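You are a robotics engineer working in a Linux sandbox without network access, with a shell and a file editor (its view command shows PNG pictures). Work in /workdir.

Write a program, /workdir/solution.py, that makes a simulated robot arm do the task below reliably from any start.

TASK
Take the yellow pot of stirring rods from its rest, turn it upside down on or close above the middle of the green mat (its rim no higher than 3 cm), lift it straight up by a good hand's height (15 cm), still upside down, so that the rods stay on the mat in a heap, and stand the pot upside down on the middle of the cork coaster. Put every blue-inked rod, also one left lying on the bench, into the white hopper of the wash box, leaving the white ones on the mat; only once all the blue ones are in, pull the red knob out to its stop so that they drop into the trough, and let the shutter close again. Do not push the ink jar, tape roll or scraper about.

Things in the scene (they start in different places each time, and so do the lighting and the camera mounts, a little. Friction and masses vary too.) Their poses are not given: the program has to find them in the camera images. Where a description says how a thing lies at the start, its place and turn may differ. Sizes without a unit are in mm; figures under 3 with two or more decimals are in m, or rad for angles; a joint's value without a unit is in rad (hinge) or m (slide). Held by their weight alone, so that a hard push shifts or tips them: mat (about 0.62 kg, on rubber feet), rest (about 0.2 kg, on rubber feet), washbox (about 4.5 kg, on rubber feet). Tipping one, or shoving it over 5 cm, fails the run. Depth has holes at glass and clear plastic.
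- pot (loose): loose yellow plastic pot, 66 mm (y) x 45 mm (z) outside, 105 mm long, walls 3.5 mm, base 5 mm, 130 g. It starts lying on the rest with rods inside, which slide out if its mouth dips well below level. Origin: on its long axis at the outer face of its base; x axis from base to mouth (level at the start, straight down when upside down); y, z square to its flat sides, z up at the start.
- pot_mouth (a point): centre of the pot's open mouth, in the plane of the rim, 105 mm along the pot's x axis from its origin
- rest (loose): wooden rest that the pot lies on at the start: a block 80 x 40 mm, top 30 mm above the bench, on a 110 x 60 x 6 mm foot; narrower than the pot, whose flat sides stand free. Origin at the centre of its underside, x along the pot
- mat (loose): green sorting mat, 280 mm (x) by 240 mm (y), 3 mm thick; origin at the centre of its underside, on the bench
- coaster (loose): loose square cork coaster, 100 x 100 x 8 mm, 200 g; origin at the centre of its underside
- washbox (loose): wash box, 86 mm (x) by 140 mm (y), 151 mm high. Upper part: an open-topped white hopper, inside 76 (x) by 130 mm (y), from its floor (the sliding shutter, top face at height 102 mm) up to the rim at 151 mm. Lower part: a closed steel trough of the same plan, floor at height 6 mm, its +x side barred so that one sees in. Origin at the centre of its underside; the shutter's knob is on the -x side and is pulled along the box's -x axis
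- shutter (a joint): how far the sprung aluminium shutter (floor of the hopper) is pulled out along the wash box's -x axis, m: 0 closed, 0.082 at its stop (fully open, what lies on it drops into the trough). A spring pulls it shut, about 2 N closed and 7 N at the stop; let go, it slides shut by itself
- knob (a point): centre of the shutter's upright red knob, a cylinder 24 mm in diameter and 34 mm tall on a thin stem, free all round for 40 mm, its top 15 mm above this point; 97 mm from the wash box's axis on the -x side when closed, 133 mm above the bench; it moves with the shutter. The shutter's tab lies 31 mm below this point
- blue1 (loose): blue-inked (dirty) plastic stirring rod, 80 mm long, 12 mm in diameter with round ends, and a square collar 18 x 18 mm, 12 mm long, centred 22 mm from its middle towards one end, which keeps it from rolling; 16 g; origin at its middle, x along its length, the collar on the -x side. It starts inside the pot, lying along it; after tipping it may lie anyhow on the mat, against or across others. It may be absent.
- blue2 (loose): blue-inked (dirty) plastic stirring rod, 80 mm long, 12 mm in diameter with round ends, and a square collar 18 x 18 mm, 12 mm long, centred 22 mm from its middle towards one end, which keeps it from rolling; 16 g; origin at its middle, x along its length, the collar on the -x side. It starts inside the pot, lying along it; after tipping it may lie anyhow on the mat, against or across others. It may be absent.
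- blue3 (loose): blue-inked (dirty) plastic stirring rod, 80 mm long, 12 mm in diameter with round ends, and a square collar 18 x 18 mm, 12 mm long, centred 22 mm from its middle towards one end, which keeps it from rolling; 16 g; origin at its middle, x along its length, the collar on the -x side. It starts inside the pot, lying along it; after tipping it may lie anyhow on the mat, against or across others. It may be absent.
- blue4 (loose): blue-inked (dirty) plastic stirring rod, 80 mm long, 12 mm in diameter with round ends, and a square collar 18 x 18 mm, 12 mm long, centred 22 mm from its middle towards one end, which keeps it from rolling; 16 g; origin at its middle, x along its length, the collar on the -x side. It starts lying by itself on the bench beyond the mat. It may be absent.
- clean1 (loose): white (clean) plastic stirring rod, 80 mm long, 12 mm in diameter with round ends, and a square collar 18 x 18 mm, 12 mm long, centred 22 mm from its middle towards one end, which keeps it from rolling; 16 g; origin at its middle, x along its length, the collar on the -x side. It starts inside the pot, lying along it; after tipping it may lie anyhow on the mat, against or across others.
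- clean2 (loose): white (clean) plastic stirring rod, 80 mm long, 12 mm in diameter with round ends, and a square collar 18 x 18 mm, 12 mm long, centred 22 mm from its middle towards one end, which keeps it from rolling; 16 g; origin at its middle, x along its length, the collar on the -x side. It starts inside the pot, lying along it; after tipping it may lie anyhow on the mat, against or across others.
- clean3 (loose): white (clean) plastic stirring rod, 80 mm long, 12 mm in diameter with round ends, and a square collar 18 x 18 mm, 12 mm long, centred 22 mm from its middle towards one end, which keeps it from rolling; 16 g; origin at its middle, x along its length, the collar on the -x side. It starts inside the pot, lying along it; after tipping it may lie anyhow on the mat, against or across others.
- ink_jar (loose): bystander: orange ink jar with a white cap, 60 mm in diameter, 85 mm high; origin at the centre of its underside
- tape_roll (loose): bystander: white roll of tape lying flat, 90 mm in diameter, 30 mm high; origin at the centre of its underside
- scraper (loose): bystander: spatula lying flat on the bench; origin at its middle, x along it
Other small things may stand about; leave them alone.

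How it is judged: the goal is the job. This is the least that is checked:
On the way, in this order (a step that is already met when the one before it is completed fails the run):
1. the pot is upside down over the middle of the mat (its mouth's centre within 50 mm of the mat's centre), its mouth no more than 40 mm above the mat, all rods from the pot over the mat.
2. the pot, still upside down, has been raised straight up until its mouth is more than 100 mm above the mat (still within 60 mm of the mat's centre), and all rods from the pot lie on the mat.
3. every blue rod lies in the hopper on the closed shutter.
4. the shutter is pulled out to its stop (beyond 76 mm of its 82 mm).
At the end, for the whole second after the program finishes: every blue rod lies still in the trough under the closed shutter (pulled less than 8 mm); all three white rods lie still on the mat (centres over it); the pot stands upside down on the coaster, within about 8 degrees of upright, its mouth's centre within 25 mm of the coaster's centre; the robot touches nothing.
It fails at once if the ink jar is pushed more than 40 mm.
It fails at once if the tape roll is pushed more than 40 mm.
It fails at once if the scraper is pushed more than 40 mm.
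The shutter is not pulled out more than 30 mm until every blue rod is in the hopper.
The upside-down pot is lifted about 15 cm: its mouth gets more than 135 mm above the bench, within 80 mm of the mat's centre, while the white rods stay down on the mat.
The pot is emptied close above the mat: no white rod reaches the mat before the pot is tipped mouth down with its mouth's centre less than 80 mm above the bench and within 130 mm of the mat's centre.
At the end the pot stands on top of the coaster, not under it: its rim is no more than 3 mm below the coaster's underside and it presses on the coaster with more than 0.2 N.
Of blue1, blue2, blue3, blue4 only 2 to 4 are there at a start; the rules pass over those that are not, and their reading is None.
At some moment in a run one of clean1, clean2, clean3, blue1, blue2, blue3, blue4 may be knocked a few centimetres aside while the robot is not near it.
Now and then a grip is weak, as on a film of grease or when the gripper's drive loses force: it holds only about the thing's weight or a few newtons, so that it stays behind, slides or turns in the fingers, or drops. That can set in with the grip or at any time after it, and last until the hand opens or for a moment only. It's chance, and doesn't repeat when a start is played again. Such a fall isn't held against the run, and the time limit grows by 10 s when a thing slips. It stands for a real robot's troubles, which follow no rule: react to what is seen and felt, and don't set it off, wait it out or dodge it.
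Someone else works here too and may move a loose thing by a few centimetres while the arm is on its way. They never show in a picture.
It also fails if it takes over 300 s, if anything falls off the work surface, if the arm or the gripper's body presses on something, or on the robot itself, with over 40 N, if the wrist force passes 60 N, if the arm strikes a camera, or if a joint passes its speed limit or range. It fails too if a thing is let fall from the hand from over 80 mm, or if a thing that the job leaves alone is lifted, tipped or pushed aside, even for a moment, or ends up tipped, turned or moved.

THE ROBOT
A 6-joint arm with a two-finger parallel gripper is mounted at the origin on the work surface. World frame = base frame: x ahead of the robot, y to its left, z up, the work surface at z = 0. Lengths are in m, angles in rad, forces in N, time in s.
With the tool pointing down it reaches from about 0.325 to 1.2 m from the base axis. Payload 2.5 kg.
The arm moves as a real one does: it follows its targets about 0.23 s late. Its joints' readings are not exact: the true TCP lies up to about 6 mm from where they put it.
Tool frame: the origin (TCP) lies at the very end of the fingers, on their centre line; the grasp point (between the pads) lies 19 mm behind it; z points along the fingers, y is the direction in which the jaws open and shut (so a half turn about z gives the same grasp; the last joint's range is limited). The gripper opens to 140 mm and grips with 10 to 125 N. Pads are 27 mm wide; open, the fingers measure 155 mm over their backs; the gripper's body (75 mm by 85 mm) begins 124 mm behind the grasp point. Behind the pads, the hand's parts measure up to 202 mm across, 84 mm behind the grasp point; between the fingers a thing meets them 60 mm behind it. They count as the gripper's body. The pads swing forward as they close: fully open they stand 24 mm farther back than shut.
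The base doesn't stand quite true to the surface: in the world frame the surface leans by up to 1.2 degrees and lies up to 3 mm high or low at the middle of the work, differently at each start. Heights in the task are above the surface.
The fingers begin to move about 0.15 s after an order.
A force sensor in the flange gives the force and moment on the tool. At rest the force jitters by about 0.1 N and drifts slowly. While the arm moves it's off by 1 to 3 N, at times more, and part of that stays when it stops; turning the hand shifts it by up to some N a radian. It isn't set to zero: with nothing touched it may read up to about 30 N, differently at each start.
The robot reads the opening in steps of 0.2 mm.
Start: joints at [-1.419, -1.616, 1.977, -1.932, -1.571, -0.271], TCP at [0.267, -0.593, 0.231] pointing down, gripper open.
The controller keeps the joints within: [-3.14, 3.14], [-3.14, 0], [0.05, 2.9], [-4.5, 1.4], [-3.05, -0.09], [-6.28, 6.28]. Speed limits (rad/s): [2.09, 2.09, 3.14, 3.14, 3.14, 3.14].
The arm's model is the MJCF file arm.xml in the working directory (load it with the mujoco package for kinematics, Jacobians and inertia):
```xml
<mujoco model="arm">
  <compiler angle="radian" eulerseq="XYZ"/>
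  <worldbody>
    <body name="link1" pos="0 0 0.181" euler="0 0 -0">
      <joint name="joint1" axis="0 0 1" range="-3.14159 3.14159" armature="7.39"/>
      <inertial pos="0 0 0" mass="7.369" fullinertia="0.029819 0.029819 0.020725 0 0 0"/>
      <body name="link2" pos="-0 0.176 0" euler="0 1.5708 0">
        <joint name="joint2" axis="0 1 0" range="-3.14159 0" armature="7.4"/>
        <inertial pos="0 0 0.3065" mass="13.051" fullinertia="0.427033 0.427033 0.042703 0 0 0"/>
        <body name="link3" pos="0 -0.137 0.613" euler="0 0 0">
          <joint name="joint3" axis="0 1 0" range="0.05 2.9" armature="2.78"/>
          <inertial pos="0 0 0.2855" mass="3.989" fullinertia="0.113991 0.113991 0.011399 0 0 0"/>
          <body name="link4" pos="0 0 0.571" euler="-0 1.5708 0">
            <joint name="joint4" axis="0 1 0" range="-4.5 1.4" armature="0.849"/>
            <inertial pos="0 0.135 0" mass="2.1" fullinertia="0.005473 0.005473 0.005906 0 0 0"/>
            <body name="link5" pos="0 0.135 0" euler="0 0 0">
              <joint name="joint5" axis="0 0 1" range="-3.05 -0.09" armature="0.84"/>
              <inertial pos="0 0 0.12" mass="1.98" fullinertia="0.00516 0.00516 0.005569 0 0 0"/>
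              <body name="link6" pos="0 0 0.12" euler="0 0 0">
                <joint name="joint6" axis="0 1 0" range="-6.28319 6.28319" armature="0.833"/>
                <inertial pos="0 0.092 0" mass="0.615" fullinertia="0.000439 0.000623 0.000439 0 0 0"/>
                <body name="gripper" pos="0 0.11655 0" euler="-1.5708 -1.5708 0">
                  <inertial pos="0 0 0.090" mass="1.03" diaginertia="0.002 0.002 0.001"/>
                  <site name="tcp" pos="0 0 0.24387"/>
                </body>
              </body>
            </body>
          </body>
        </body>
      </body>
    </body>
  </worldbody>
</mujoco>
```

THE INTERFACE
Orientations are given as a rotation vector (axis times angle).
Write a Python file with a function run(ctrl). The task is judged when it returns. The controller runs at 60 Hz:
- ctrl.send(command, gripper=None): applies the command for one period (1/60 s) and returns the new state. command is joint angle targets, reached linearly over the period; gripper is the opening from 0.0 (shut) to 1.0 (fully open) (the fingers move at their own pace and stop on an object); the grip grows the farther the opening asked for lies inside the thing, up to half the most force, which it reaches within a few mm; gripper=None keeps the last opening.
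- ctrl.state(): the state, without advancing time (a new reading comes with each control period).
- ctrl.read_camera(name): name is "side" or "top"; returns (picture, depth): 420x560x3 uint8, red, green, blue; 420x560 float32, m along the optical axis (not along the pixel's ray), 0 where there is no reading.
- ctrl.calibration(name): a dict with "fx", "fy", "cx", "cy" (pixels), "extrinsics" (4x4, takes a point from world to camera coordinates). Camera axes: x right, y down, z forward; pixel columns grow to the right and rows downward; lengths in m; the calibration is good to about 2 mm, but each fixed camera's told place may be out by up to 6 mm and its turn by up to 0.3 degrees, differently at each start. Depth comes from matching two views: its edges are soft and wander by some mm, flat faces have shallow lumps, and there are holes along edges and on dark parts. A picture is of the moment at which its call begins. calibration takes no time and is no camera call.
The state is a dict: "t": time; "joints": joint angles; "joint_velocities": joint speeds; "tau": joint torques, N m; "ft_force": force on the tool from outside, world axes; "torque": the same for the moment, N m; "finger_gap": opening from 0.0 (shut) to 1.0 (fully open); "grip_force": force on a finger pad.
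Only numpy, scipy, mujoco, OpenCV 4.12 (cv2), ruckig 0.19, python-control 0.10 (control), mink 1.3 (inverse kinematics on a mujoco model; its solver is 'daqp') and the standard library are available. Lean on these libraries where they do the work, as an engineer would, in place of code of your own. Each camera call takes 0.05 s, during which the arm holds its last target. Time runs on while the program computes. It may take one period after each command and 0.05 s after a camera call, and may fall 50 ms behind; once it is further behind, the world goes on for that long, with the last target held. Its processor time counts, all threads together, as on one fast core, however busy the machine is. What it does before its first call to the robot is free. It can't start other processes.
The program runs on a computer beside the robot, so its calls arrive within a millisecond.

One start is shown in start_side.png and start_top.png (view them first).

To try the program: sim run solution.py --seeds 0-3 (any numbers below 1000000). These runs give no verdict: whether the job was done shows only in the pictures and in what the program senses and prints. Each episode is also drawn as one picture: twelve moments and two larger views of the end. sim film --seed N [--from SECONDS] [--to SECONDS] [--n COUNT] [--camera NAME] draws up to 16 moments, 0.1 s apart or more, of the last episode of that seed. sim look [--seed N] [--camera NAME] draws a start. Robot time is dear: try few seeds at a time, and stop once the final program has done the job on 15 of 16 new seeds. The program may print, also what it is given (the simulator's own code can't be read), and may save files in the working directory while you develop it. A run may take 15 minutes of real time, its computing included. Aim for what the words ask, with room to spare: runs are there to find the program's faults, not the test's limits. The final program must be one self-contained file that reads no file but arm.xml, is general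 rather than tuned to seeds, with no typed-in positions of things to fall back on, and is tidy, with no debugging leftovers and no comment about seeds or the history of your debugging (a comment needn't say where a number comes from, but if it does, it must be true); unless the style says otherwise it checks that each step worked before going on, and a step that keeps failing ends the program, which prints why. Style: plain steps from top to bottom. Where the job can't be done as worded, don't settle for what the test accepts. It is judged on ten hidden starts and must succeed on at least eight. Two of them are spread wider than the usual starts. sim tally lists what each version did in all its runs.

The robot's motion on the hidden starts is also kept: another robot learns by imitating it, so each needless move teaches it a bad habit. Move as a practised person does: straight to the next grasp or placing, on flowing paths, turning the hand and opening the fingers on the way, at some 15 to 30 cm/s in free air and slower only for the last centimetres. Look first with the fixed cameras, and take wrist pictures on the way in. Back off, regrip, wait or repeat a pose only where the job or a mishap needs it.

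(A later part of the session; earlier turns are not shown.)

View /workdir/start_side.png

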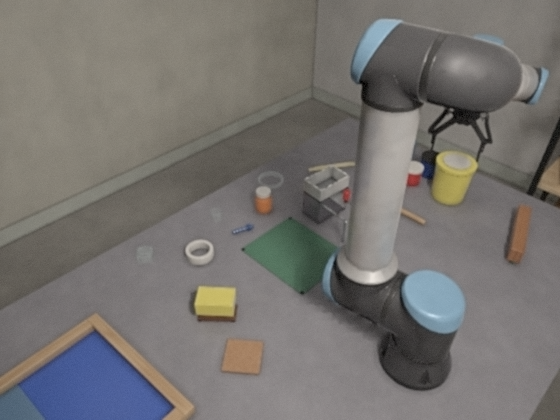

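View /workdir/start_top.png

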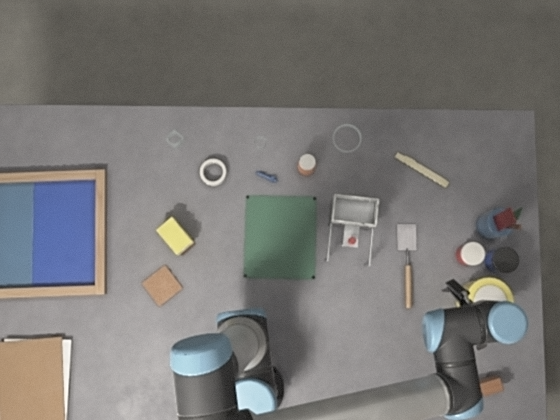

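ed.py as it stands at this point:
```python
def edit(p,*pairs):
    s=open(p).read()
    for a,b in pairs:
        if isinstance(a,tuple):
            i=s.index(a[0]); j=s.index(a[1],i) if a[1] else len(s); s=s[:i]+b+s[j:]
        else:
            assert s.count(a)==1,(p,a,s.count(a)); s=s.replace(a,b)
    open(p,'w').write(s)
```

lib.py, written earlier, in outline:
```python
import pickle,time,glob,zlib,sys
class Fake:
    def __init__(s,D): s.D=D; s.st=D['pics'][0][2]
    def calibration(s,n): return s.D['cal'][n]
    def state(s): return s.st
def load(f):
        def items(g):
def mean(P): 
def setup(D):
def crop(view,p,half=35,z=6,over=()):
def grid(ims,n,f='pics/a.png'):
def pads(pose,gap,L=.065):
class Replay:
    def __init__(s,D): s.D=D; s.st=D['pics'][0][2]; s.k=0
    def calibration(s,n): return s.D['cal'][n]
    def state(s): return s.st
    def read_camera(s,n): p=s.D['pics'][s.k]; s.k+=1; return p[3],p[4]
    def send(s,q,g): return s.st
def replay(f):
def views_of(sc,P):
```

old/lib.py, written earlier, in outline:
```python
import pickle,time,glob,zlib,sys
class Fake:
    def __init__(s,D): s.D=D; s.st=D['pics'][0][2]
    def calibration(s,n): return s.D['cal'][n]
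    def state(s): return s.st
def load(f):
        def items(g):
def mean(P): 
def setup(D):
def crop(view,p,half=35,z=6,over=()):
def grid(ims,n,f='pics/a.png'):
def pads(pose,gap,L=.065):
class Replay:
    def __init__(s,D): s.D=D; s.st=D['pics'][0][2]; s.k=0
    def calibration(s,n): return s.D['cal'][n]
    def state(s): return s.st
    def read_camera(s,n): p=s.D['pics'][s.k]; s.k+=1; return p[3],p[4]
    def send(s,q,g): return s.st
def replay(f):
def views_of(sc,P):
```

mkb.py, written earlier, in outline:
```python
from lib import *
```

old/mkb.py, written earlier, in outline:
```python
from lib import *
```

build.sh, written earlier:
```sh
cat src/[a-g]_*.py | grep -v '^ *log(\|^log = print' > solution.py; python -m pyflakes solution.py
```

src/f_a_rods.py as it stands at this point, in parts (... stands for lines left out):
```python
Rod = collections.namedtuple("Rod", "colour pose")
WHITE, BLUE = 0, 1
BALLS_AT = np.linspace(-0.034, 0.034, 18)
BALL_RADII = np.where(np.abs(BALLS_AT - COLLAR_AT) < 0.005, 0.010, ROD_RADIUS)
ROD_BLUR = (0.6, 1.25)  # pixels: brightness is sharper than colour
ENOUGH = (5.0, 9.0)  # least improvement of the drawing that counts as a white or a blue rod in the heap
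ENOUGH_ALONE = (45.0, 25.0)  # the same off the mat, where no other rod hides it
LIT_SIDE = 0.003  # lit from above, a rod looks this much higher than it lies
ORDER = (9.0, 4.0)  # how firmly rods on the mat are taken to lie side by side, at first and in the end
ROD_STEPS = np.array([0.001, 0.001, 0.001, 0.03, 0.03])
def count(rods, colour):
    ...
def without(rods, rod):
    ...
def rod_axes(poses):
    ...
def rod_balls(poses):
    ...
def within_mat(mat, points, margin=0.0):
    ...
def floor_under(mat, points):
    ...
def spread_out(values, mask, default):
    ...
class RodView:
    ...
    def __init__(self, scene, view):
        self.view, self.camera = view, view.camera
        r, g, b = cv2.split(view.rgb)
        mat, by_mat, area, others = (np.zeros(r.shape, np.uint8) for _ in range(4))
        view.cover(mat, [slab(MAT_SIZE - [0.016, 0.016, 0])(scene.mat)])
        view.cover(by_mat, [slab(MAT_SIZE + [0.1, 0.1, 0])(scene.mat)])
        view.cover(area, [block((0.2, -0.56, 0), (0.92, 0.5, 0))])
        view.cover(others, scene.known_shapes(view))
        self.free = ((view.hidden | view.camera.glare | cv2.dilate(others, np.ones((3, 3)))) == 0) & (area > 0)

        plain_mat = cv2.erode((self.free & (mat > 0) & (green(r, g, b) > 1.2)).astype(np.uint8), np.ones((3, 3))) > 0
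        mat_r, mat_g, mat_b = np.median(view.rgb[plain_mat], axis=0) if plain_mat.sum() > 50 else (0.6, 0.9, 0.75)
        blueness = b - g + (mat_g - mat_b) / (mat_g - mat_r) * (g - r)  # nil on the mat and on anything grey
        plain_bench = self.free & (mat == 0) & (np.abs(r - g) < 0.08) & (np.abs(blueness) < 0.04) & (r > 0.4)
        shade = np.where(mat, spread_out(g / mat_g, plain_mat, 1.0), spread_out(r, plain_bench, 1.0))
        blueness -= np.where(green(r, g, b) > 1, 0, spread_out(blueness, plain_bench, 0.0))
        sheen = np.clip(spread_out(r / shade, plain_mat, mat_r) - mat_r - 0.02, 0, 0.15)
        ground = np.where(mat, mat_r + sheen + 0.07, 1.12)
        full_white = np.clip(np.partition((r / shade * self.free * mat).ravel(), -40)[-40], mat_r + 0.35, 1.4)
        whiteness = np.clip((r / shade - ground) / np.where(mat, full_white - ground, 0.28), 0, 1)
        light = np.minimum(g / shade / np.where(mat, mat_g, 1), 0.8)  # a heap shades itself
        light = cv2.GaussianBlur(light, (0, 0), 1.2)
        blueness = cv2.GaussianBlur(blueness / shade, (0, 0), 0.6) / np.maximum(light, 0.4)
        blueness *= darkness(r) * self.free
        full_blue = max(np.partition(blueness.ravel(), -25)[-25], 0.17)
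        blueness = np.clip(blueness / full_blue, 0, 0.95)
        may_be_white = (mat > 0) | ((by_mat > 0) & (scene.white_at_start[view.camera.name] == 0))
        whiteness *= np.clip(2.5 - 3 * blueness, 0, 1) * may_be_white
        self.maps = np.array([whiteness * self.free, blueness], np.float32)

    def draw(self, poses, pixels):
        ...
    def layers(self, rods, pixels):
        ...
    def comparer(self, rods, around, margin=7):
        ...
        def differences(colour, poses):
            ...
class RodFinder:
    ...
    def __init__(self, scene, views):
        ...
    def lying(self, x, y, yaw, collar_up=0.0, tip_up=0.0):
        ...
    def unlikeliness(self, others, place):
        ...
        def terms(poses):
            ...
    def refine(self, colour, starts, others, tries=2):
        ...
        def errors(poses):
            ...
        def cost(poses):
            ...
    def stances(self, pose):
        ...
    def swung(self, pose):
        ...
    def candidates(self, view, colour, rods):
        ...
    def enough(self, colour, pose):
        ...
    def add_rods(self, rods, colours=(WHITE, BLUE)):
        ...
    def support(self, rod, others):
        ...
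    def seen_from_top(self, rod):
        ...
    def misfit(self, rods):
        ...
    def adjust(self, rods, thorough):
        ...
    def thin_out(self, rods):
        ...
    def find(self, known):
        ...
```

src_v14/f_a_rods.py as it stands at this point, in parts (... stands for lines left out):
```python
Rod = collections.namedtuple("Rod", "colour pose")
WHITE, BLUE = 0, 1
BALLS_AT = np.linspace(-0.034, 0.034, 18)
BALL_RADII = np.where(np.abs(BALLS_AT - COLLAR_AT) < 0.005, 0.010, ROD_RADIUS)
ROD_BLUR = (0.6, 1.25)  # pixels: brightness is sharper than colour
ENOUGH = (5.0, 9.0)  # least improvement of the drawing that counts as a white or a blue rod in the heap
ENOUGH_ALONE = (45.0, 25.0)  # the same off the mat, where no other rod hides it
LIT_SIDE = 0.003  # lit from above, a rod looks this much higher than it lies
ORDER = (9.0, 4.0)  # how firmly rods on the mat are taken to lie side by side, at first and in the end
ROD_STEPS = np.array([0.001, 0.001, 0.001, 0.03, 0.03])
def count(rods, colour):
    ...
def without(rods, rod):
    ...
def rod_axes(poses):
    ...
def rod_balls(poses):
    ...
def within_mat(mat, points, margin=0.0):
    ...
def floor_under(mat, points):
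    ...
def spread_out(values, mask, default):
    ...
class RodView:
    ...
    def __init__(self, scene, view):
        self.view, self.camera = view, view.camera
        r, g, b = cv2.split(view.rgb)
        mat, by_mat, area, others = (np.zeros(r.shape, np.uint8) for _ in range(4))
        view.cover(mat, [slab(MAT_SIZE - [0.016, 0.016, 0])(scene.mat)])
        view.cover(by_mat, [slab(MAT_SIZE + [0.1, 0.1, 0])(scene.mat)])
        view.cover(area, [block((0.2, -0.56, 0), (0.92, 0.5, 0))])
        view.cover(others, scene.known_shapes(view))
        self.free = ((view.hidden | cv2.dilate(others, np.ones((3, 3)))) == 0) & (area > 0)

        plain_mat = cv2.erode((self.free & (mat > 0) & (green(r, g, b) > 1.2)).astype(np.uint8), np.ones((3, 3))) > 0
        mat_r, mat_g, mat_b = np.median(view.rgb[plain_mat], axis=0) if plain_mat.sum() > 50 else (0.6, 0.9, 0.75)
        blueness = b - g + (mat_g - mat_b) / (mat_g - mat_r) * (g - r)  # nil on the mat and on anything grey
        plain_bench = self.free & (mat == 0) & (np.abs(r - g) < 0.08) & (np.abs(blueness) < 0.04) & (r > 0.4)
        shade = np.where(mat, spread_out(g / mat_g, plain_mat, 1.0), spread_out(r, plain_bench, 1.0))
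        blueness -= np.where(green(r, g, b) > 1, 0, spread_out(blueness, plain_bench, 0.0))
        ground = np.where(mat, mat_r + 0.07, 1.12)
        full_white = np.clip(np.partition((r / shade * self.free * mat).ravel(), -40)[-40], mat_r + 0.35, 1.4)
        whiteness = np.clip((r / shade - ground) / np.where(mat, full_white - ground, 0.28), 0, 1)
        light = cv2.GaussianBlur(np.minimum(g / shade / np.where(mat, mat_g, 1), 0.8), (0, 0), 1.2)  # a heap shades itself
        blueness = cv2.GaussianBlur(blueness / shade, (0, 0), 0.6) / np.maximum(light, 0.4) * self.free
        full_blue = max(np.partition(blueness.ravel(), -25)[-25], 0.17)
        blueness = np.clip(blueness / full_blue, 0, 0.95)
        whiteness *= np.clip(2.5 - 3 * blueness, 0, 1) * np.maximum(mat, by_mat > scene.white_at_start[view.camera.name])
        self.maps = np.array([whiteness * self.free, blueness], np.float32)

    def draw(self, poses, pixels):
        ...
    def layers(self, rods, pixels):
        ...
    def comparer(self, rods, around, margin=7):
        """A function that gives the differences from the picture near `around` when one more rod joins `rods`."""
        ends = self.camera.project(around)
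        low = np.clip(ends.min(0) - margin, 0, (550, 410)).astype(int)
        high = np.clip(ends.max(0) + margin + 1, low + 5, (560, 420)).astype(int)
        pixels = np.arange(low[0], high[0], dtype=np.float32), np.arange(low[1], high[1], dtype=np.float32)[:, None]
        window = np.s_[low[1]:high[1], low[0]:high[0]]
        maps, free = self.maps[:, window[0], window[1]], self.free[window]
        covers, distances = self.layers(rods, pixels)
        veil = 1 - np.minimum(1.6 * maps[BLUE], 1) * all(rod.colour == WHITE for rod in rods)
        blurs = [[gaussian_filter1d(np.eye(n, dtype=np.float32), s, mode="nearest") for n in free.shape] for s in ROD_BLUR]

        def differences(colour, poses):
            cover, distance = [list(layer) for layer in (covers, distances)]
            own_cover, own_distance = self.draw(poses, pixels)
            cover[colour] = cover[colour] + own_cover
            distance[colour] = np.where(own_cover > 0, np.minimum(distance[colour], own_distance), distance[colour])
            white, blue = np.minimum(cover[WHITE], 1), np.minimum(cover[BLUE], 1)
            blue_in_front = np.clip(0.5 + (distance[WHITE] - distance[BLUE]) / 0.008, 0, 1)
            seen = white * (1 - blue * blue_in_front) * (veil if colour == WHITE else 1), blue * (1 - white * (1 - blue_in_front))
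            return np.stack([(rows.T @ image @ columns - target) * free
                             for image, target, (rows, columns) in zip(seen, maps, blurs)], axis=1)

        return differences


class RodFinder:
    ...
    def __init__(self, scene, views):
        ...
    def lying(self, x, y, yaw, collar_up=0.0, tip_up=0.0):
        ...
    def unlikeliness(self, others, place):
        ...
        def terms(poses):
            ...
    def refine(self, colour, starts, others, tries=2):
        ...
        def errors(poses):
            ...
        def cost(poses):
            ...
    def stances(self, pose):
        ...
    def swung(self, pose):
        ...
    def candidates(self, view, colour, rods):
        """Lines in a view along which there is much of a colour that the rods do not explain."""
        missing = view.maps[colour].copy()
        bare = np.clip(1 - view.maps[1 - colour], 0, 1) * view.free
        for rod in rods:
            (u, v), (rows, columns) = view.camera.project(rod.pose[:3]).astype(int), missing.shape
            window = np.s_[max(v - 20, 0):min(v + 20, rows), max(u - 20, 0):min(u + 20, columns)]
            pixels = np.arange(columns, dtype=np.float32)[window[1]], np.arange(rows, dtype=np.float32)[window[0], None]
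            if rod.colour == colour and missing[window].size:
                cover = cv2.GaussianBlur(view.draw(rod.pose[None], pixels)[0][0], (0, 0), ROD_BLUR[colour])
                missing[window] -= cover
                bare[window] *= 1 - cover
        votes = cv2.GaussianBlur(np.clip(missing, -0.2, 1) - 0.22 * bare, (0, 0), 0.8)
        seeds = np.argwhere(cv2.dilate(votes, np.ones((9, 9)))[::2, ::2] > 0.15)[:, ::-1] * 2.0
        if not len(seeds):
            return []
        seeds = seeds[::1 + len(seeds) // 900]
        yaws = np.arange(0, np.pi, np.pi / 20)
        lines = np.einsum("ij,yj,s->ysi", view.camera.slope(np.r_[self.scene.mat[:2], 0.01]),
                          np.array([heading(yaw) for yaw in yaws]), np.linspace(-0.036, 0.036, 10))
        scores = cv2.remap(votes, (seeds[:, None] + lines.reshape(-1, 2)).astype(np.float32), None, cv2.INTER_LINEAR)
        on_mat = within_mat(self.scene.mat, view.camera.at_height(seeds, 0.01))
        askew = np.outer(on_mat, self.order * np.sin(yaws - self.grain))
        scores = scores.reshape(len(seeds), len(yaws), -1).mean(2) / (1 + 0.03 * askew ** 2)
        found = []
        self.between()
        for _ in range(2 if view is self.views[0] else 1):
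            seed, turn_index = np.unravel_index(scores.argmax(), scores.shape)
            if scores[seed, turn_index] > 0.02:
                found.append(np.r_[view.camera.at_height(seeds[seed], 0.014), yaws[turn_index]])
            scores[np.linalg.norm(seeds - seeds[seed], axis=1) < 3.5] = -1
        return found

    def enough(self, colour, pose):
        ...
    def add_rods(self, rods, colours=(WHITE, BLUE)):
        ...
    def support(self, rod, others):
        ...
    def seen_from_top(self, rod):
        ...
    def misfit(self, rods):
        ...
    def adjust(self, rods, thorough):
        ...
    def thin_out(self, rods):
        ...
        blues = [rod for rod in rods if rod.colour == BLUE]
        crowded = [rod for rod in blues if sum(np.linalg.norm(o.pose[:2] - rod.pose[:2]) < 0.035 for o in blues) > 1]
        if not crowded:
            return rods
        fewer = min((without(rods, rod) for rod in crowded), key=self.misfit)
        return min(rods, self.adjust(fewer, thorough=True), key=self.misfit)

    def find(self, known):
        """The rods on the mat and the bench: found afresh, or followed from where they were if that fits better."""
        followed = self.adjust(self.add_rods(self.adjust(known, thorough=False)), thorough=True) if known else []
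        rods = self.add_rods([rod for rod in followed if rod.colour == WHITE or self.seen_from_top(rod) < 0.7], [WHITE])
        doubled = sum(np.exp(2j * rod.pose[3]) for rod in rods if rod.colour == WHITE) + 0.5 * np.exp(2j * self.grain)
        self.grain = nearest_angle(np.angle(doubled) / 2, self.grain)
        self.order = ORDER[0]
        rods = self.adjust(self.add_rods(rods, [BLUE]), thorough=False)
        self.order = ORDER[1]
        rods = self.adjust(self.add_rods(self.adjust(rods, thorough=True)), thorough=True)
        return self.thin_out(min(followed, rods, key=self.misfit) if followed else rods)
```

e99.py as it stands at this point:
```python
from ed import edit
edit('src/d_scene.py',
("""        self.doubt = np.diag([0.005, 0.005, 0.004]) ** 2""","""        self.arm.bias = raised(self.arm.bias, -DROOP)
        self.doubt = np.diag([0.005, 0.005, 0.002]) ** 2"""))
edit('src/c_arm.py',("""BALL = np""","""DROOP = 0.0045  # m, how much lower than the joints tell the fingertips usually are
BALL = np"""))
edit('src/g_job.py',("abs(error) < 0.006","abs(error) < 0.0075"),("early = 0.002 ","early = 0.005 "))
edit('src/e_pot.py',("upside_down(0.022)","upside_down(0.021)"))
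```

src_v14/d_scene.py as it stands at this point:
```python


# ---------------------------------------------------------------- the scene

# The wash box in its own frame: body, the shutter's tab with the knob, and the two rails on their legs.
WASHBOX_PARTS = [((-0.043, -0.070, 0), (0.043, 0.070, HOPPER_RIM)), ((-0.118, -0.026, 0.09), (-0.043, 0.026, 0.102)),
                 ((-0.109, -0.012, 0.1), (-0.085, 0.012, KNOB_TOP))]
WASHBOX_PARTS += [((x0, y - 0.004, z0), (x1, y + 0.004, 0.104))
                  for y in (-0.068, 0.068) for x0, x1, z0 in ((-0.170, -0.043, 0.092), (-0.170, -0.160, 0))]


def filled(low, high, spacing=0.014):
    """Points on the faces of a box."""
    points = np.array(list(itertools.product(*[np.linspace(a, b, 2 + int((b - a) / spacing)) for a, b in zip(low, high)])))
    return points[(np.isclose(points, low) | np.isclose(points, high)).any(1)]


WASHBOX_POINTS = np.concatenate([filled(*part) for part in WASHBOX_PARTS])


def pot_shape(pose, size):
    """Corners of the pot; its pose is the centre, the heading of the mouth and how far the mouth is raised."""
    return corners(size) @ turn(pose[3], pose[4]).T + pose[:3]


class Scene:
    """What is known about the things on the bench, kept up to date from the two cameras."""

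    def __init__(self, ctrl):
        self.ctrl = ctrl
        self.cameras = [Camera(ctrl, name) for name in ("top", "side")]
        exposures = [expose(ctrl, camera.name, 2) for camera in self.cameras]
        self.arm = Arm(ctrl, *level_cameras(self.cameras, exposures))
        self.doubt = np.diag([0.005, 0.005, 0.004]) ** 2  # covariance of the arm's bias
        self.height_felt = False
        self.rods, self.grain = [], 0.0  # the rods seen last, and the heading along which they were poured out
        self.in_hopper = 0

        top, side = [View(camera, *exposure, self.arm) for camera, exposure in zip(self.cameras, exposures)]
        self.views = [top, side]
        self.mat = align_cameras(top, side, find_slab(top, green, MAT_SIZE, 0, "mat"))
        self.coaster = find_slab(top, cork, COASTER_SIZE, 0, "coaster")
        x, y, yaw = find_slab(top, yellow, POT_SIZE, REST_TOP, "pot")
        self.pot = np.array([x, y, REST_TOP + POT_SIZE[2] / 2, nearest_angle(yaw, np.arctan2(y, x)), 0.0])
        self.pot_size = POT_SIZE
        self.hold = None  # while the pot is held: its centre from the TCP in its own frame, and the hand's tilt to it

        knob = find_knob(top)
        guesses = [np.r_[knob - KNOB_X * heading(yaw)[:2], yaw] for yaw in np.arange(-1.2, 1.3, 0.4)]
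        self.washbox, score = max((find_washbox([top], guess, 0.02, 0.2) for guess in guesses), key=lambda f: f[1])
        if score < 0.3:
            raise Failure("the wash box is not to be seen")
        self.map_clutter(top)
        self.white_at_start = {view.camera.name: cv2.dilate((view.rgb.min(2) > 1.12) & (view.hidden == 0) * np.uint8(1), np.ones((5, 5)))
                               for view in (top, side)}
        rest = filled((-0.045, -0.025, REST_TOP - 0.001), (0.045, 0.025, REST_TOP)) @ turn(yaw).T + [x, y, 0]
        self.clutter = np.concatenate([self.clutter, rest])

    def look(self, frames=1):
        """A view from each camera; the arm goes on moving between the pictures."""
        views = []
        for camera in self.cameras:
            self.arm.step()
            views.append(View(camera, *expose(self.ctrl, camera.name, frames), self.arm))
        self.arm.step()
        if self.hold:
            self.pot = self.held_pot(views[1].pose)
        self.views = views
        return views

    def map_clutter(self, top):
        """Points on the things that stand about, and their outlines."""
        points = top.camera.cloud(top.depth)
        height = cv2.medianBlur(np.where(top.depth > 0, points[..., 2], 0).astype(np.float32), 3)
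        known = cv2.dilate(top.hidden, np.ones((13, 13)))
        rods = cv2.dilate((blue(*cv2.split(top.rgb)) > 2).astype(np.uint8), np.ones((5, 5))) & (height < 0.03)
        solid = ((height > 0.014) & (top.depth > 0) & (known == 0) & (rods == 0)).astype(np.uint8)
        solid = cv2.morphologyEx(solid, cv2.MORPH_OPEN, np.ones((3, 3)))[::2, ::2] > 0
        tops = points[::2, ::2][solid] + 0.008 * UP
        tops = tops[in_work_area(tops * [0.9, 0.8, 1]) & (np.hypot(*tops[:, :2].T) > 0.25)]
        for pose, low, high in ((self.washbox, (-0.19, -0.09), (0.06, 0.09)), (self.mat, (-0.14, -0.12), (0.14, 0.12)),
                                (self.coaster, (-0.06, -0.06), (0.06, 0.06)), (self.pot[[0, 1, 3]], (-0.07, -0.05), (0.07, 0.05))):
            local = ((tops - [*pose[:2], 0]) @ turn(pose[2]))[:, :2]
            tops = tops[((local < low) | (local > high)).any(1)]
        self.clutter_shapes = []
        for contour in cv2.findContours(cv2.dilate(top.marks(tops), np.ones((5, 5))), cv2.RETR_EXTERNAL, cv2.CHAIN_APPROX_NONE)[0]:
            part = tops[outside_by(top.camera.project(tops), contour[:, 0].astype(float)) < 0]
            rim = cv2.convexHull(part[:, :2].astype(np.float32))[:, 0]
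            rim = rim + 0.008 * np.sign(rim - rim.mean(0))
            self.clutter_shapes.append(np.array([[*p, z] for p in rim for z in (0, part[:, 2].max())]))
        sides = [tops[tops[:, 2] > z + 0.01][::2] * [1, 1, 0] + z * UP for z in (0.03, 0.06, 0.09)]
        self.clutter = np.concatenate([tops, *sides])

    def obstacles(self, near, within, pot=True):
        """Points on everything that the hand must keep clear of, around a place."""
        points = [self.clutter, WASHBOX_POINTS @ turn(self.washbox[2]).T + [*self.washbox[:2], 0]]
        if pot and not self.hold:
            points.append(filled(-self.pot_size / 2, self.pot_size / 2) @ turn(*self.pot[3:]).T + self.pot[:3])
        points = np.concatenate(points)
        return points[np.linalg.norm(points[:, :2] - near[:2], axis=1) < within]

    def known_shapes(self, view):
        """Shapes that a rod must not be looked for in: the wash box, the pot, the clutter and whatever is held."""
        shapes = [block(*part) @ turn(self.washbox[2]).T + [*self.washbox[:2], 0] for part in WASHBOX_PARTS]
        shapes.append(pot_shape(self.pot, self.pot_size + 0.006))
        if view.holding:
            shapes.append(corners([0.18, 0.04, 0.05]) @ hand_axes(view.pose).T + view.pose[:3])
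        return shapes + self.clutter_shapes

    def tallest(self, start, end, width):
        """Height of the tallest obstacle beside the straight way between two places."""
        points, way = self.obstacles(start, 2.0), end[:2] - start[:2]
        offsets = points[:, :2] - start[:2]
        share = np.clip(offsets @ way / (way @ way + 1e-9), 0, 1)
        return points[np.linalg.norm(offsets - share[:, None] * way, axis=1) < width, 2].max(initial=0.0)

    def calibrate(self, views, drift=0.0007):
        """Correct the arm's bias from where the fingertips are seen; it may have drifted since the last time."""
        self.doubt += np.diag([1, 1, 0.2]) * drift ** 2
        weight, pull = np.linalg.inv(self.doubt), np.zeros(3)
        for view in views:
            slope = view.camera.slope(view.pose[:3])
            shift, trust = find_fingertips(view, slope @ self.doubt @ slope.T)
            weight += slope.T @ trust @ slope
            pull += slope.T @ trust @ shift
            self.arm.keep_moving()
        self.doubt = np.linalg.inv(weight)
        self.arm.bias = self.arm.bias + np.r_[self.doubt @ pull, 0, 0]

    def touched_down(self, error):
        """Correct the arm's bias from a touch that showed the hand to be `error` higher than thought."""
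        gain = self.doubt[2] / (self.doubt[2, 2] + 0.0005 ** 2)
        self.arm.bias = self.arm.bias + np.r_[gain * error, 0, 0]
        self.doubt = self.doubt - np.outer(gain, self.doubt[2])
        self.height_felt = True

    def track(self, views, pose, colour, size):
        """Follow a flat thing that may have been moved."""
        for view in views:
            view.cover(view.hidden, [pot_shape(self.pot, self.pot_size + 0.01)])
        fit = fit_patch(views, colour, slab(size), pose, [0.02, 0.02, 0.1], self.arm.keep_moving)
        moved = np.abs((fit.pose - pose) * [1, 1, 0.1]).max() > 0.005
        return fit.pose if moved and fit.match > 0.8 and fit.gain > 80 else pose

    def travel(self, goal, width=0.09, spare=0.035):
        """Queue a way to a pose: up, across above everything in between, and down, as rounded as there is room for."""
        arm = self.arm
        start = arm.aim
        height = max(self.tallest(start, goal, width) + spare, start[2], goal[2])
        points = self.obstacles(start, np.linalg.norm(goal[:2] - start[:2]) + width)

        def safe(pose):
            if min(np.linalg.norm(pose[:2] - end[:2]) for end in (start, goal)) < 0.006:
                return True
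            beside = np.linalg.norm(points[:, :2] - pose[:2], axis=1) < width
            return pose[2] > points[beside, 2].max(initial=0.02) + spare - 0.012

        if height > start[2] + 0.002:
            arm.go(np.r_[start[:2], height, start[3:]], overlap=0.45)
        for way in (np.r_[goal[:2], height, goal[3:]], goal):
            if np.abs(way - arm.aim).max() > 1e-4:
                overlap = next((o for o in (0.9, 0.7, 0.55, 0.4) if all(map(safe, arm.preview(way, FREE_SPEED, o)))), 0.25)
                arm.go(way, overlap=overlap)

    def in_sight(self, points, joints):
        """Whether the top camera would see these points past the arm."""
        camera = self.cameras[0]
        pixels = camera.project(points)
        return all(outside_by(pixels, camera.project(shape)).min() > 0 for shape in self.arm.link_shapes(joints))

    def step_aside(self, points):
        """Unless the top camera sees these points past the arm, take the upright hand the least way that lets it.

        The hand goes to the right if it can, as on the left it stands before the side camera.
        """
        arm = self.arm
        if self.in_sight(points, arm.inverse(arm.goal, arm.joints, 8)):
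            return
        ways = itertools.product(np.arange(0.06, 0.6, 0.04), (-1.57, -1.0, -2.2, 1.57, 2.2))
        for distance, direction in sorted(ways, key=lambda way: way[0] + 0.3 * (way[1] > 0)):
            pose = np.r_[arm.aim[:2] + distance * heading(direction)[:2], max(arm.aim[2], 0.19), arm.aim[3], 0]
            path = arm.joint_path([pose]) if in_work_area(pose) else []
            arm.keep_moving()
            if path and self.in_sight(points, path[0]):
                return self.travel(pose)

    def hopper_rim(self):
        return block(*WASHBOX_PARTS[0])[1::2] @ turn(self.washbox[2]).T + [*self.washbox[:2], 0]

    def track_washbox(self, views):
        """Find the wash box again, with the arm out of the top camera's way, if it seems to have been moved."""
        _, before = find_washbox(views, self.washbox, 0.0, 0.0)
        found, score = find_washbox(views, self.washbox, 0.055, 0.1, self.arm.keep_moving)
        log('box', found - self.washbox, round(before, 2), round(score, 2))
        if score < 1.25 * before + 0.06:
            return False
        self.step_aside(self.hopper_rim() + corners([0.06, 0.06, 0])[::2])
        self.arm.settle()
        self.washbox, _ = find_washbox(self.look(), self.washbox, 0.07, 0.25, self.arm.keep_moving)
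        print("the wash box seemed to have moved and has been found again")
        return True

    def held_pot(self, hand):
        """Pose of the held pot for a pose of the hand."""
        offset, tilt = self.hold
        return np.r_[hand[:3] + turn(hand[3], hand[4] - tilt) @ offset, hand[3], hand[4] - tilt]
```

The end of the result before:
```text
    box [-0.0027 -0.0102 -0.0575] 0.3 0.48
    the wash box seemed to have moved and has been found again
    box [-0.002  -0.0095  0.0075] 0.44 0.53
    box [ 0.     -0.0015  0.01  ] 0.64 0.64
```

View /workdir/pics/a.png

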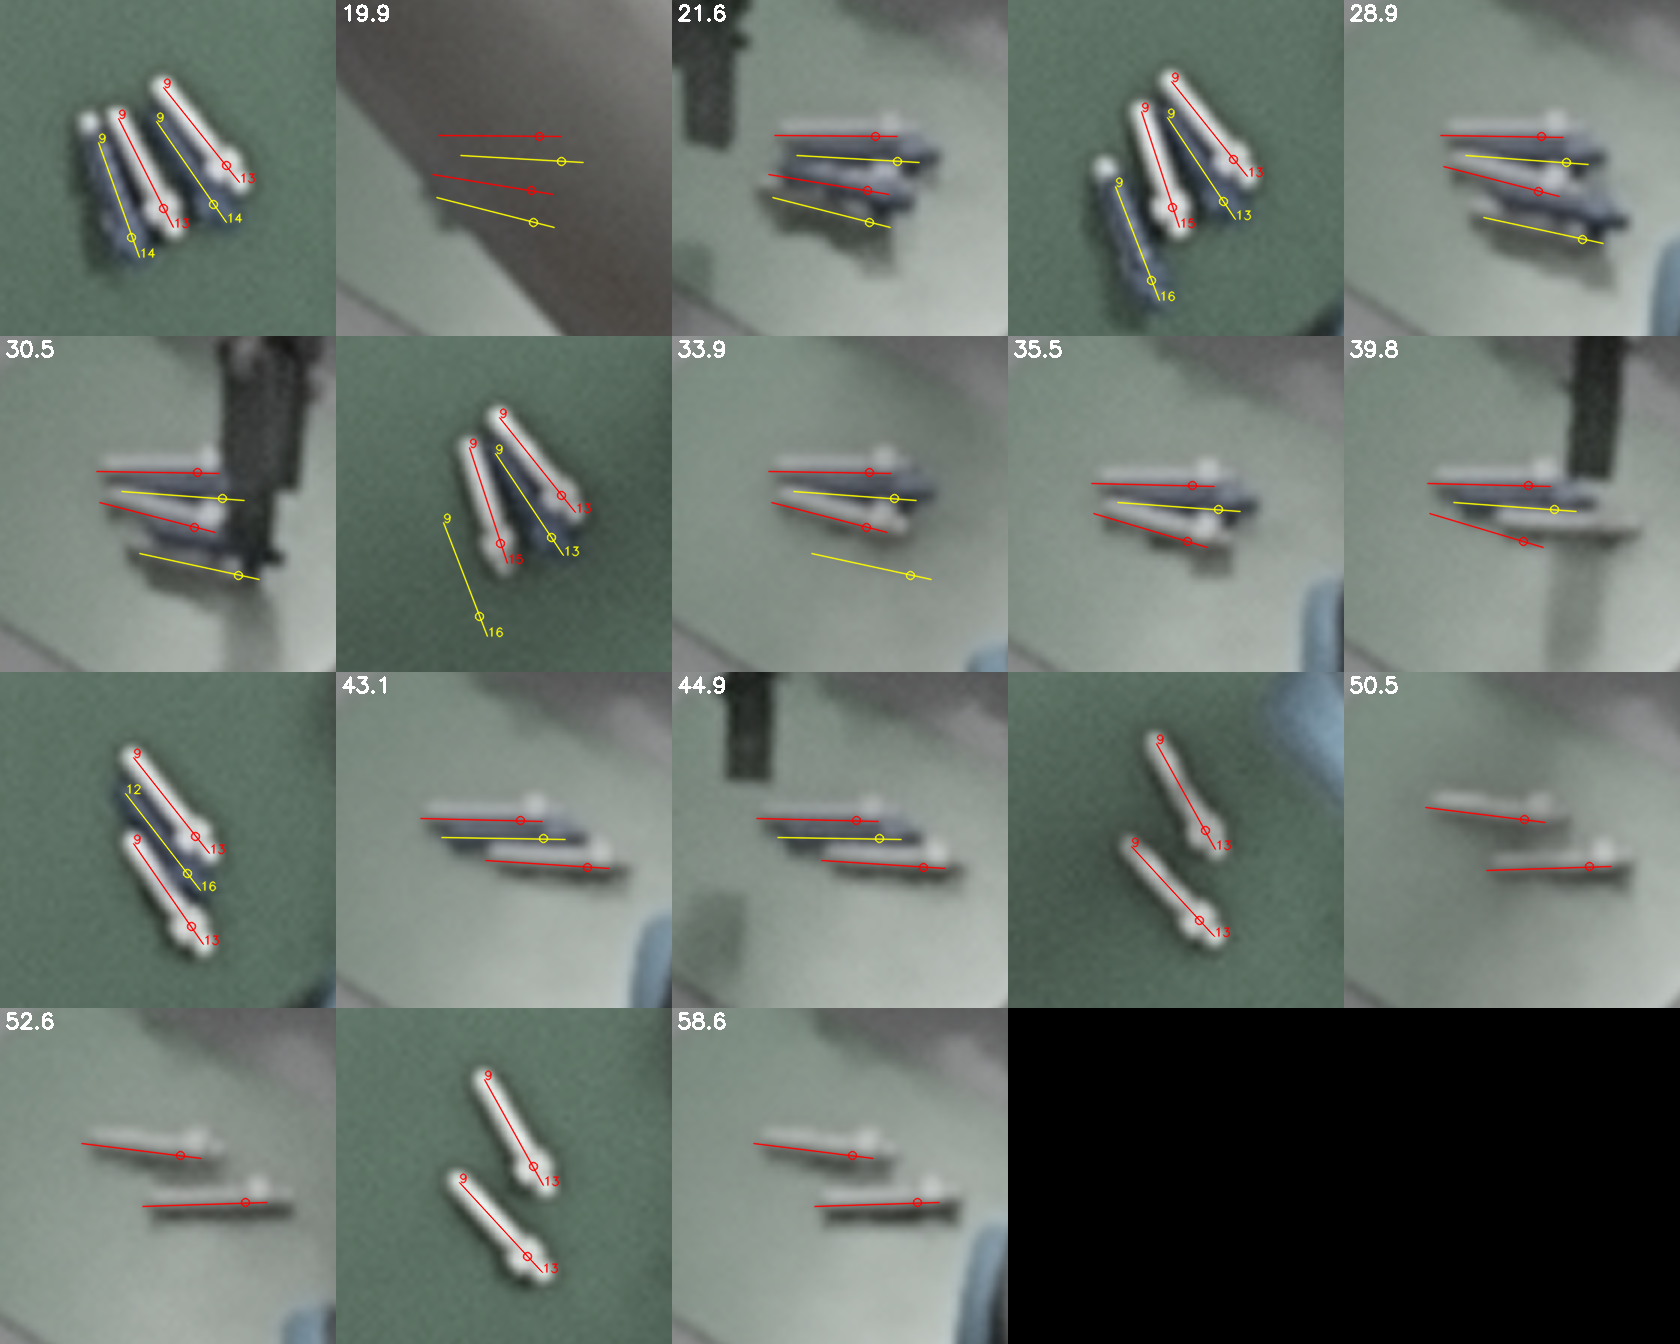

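```bash
cd /workdir && cp -r src src_v16 && cat > e99.py <<'E'
from ed import edit
edit('src/f_a_rods.py',
("""        self.free = ((view.hidden | view.camera.glare | cv2.dilate(others, np.ones((3, 3)))) == 0) & (area > 0)
""","""        free = ((view.hidden | cv2.dilate(others, np.ones((3, 3)))) == 0) & (area > 0)
        self.free = np.array([free & (view.camera.glare == 0), free])  # the pixels that tell of each colour
"""),
("(self.free & (mat > 0) & (green","(self.free[WHITE] & (mat > 0) & (green"),
("plain_bench = self.free & (mat","plain_bench = self.free[WHITE] & (mat"),
("(r / shade * self.free * mat)","(r / shade * self.free[WHITE] * mat)"),
("darkness(r) * self.free","darkness(r) * free"),
("np.array([whiteness * self.free, blueness], np.float32)","np.array([whiteness, blueness], np.float32) * self.free"),
("""        window = np.s_[low[1]:high[1], low[0]:high[0]]
        maps, free = self.maps[:, window[0], window[1]], self.free[window]
""","""        window = np.s_[:, low[1]:high[1], low[0]:high[0]]
        maps, free = self.maps[window], self.free[window]
"""),
("for n in free.shape]","for n in free.shape[1:]]"),
("""[(rows.T @ image @ columns - target) * free
                             for image, target, (rows, columns) in zip(seen, maps, blurs)], axis=1)""","""[rows.T @ image @ columns - target
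                             for image, target, (rows, columns) in zip(seen, maps, blurs)], axis=1) * free"""),
("0, 1) * view.free\n","0, 1) * view.free[colour]\n"),
("""    def find(self, known):""","""    def tucked_under(self, rods, rod):
        \"\"\"The rods with one more white one, which lies along under a blue one and props it up.\"\"\"
        others, camera = without(rods, rod), self.views[0].camera
        height = max(rod.pose[2], MAT_SIZE[2] + 0.023)
        upper = np.r_[camera.at_height(camera.project(rod.pose[:3]), height), rod.pose[3:]]
        starts = [self.lying(*(upper[:3] + turn(upper[3]) @ [along, across, 0])[:2], upper[3])
                  for along in np.linspace(-0.02, 0.02, 5) for across in (-0.004, 0.004)]
        lower, _ = self.refine(WHITE, starts, others + [Rod(BLUE, upper)])
        upper, _ = self.refine(BLUE, [upper], others + [Rod(WHITE, lower)])
        return others + [Rod(WHITE, lower), Rod(BLUE, upper)]

    def add_covered(self, rods):
        \"\"\"Look for the missing white rods under the blue ones, where little more than an end of them shows.\"\"\"
        for _ in range(3 - count(rods, WHITE)):
            ways = [self.tucked_under(rods, rod) for rod in rods
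                    if rod.colour == BLUE and within_mat(self.scene.mat, rod.pose)]
            log('covered', [round(self.misfit(w) - self.misfit(rods), 1) for w in ways])
            rods = min([rods, *ways], key=self.misfit)
        return rods

    def find(self, known):"""),
("        return self.thin_out(min(followed, rods, key=self.misfit) if followed else rods)","        return self.add_covered(self.thin_out(min(followed, rods, key=self.misfit) if followed else rods))"),
)
edit('src/d_scene.py',("        if score < 1.25 * before + 0.06:","        if score < 1.25 * before + 0.06 or np.linalg.norm((found - self.washbox)[:2]) < 0.012:"))
E
python e99.py; sh build.sh; cat > tb3.py <<'E'
import lib; from mkb import *
ims=[]; out=[]
lib.log=lambda *a:out.append(a)
for name,sc,V in bench():
    out.clear(); t=time.process_time(); F=RodFinder(sc,V); rods=F.find([]); t=time.process_time()-t
    on=[r.pose[:2] for r in rods if within_mat(sc.mat,r.pose)]
    if on and (out or sc.cameras[1].glare.any()):
        print(name,count(rods,BLUE),count(rods,WHITE),'%.0f'%F.misfit(rods),'%.2f'%t,[np.array(o[1]) for o in out])
        o=show_rods(V[:1],rods,np.r_[np.median(on,0),.01],22,6)[0]; cv2.putText(o,'%s %d/%d'%(name[1:],count(rods,1),count(rods,0)),(2,14),0,.45,(255,255,255),1); ims.append(o)
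grid(ims,7)
E
python tb3.py
```

View /workdir/pics/a.png

```text
144
x6_11845heap 3 3 142 1.04 [array([31.3, -4.6, -3.9])]
x6_11845away 3 3 145 1.27 [array([32.3, -4.5, -5.3])]
x6_14462heap 4 2 112 0.84 [array([ 0.9, 34.8, 28.1])]
x7_29729 33 3 3 128 1.16 [array([13.5, 13.1, -3.3])]
x8_11845 19 4 2 175 0.90 [array([39.7, 11.9, 38.1])]
x8_11845 26 3 2 162 1.18 [array([56.2,  8.1, 50.6])]
x8_11845 32 3 2 174 1.05 [array([18.1, 26. ,  1.9])]
x8_11845 38 3 2 167 1.17 [array([47.3,  7.3, 66.4])]
x8_20054 19 4 2 115 0.75 [array([40.3, 23.4, 61.3])]
x8_20054 27 3 2 102 0.89 [array([18.5, 63.4, 11.7])]
x8_20054 34 2 2 77 0.69 [array([11.6, 13.3])]
x9_12485 21 2 3 34 0.20 []
x9_12485 27 1 3 76 0.52 []
x9_12485 37 0 3 33 0.45 []
x9_1358 20 3 2 98 0.65 [array([ 9.1, 43. ])]
x9_1358 25 2 3 98 0.59 []
x9_1358 28 2 3 76 0.58 []
x9_1358 34 1 3 92 0.55 []
x9_1358 44 0 3 53 0.45 []
x9_16519 20 3 3 101 0.55 []
x9_16519 27 2 3 108 0.53 []
x9_16519 33 1 3 72 0.44 []
x9_16519 41 1 3 80 0.47 []
x9_16519 49 0 3 30 0.42 []
x9_19024 19 3 2 72 0.60 [array([49.6, 27.7])]
x9_19024 25 2 2 97 0.64 [array([32.3, 28.2])]
x9_22595 18 2 3 47 0.26 [array([-2.])]
x9_22595 24 1 2 58 0.52 [array([14.2])]
x9_22595 31 0 3 28 0.46 []
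x9_22971 18 2 2 86 0.61 [array([16.6, 62.4])]
x9_24230 33 1 2 45 0.55 [array([59.7])]
x9_29065 25 2 2 111 1.08 [array([13.8, 56.8])]
x9_29065 33 2 3 81 0.82 [array([-0.8, 39.1])]
x9_3799 19 4 2 122 0.78 [array([-2.8, 65.4,  5.7]), array([65.4,  9.2, 38.2])]
x9_3799 24 3 2 98 0.70 [array([ 4.5, 68.4])]
x9_3799 33 2 2 75 0.90 [array([3.1])]
x9_3799 39 1 2 77 0.81 [array([3.3])]
x9_9533 20 2 2 58 0.29 [array([0.6, 3.4])]
x9_9533 29 2 3 79 0.63 [array([-2.5, 15.9])]
x9_9533 34 1 2 37 0.52 [array([14.8])]
x9_9533 43 1 2 33 0.49 [array([15.1])]
x9_9533 51 0 2 10 0.40 [array([], dtype=float64)]
```

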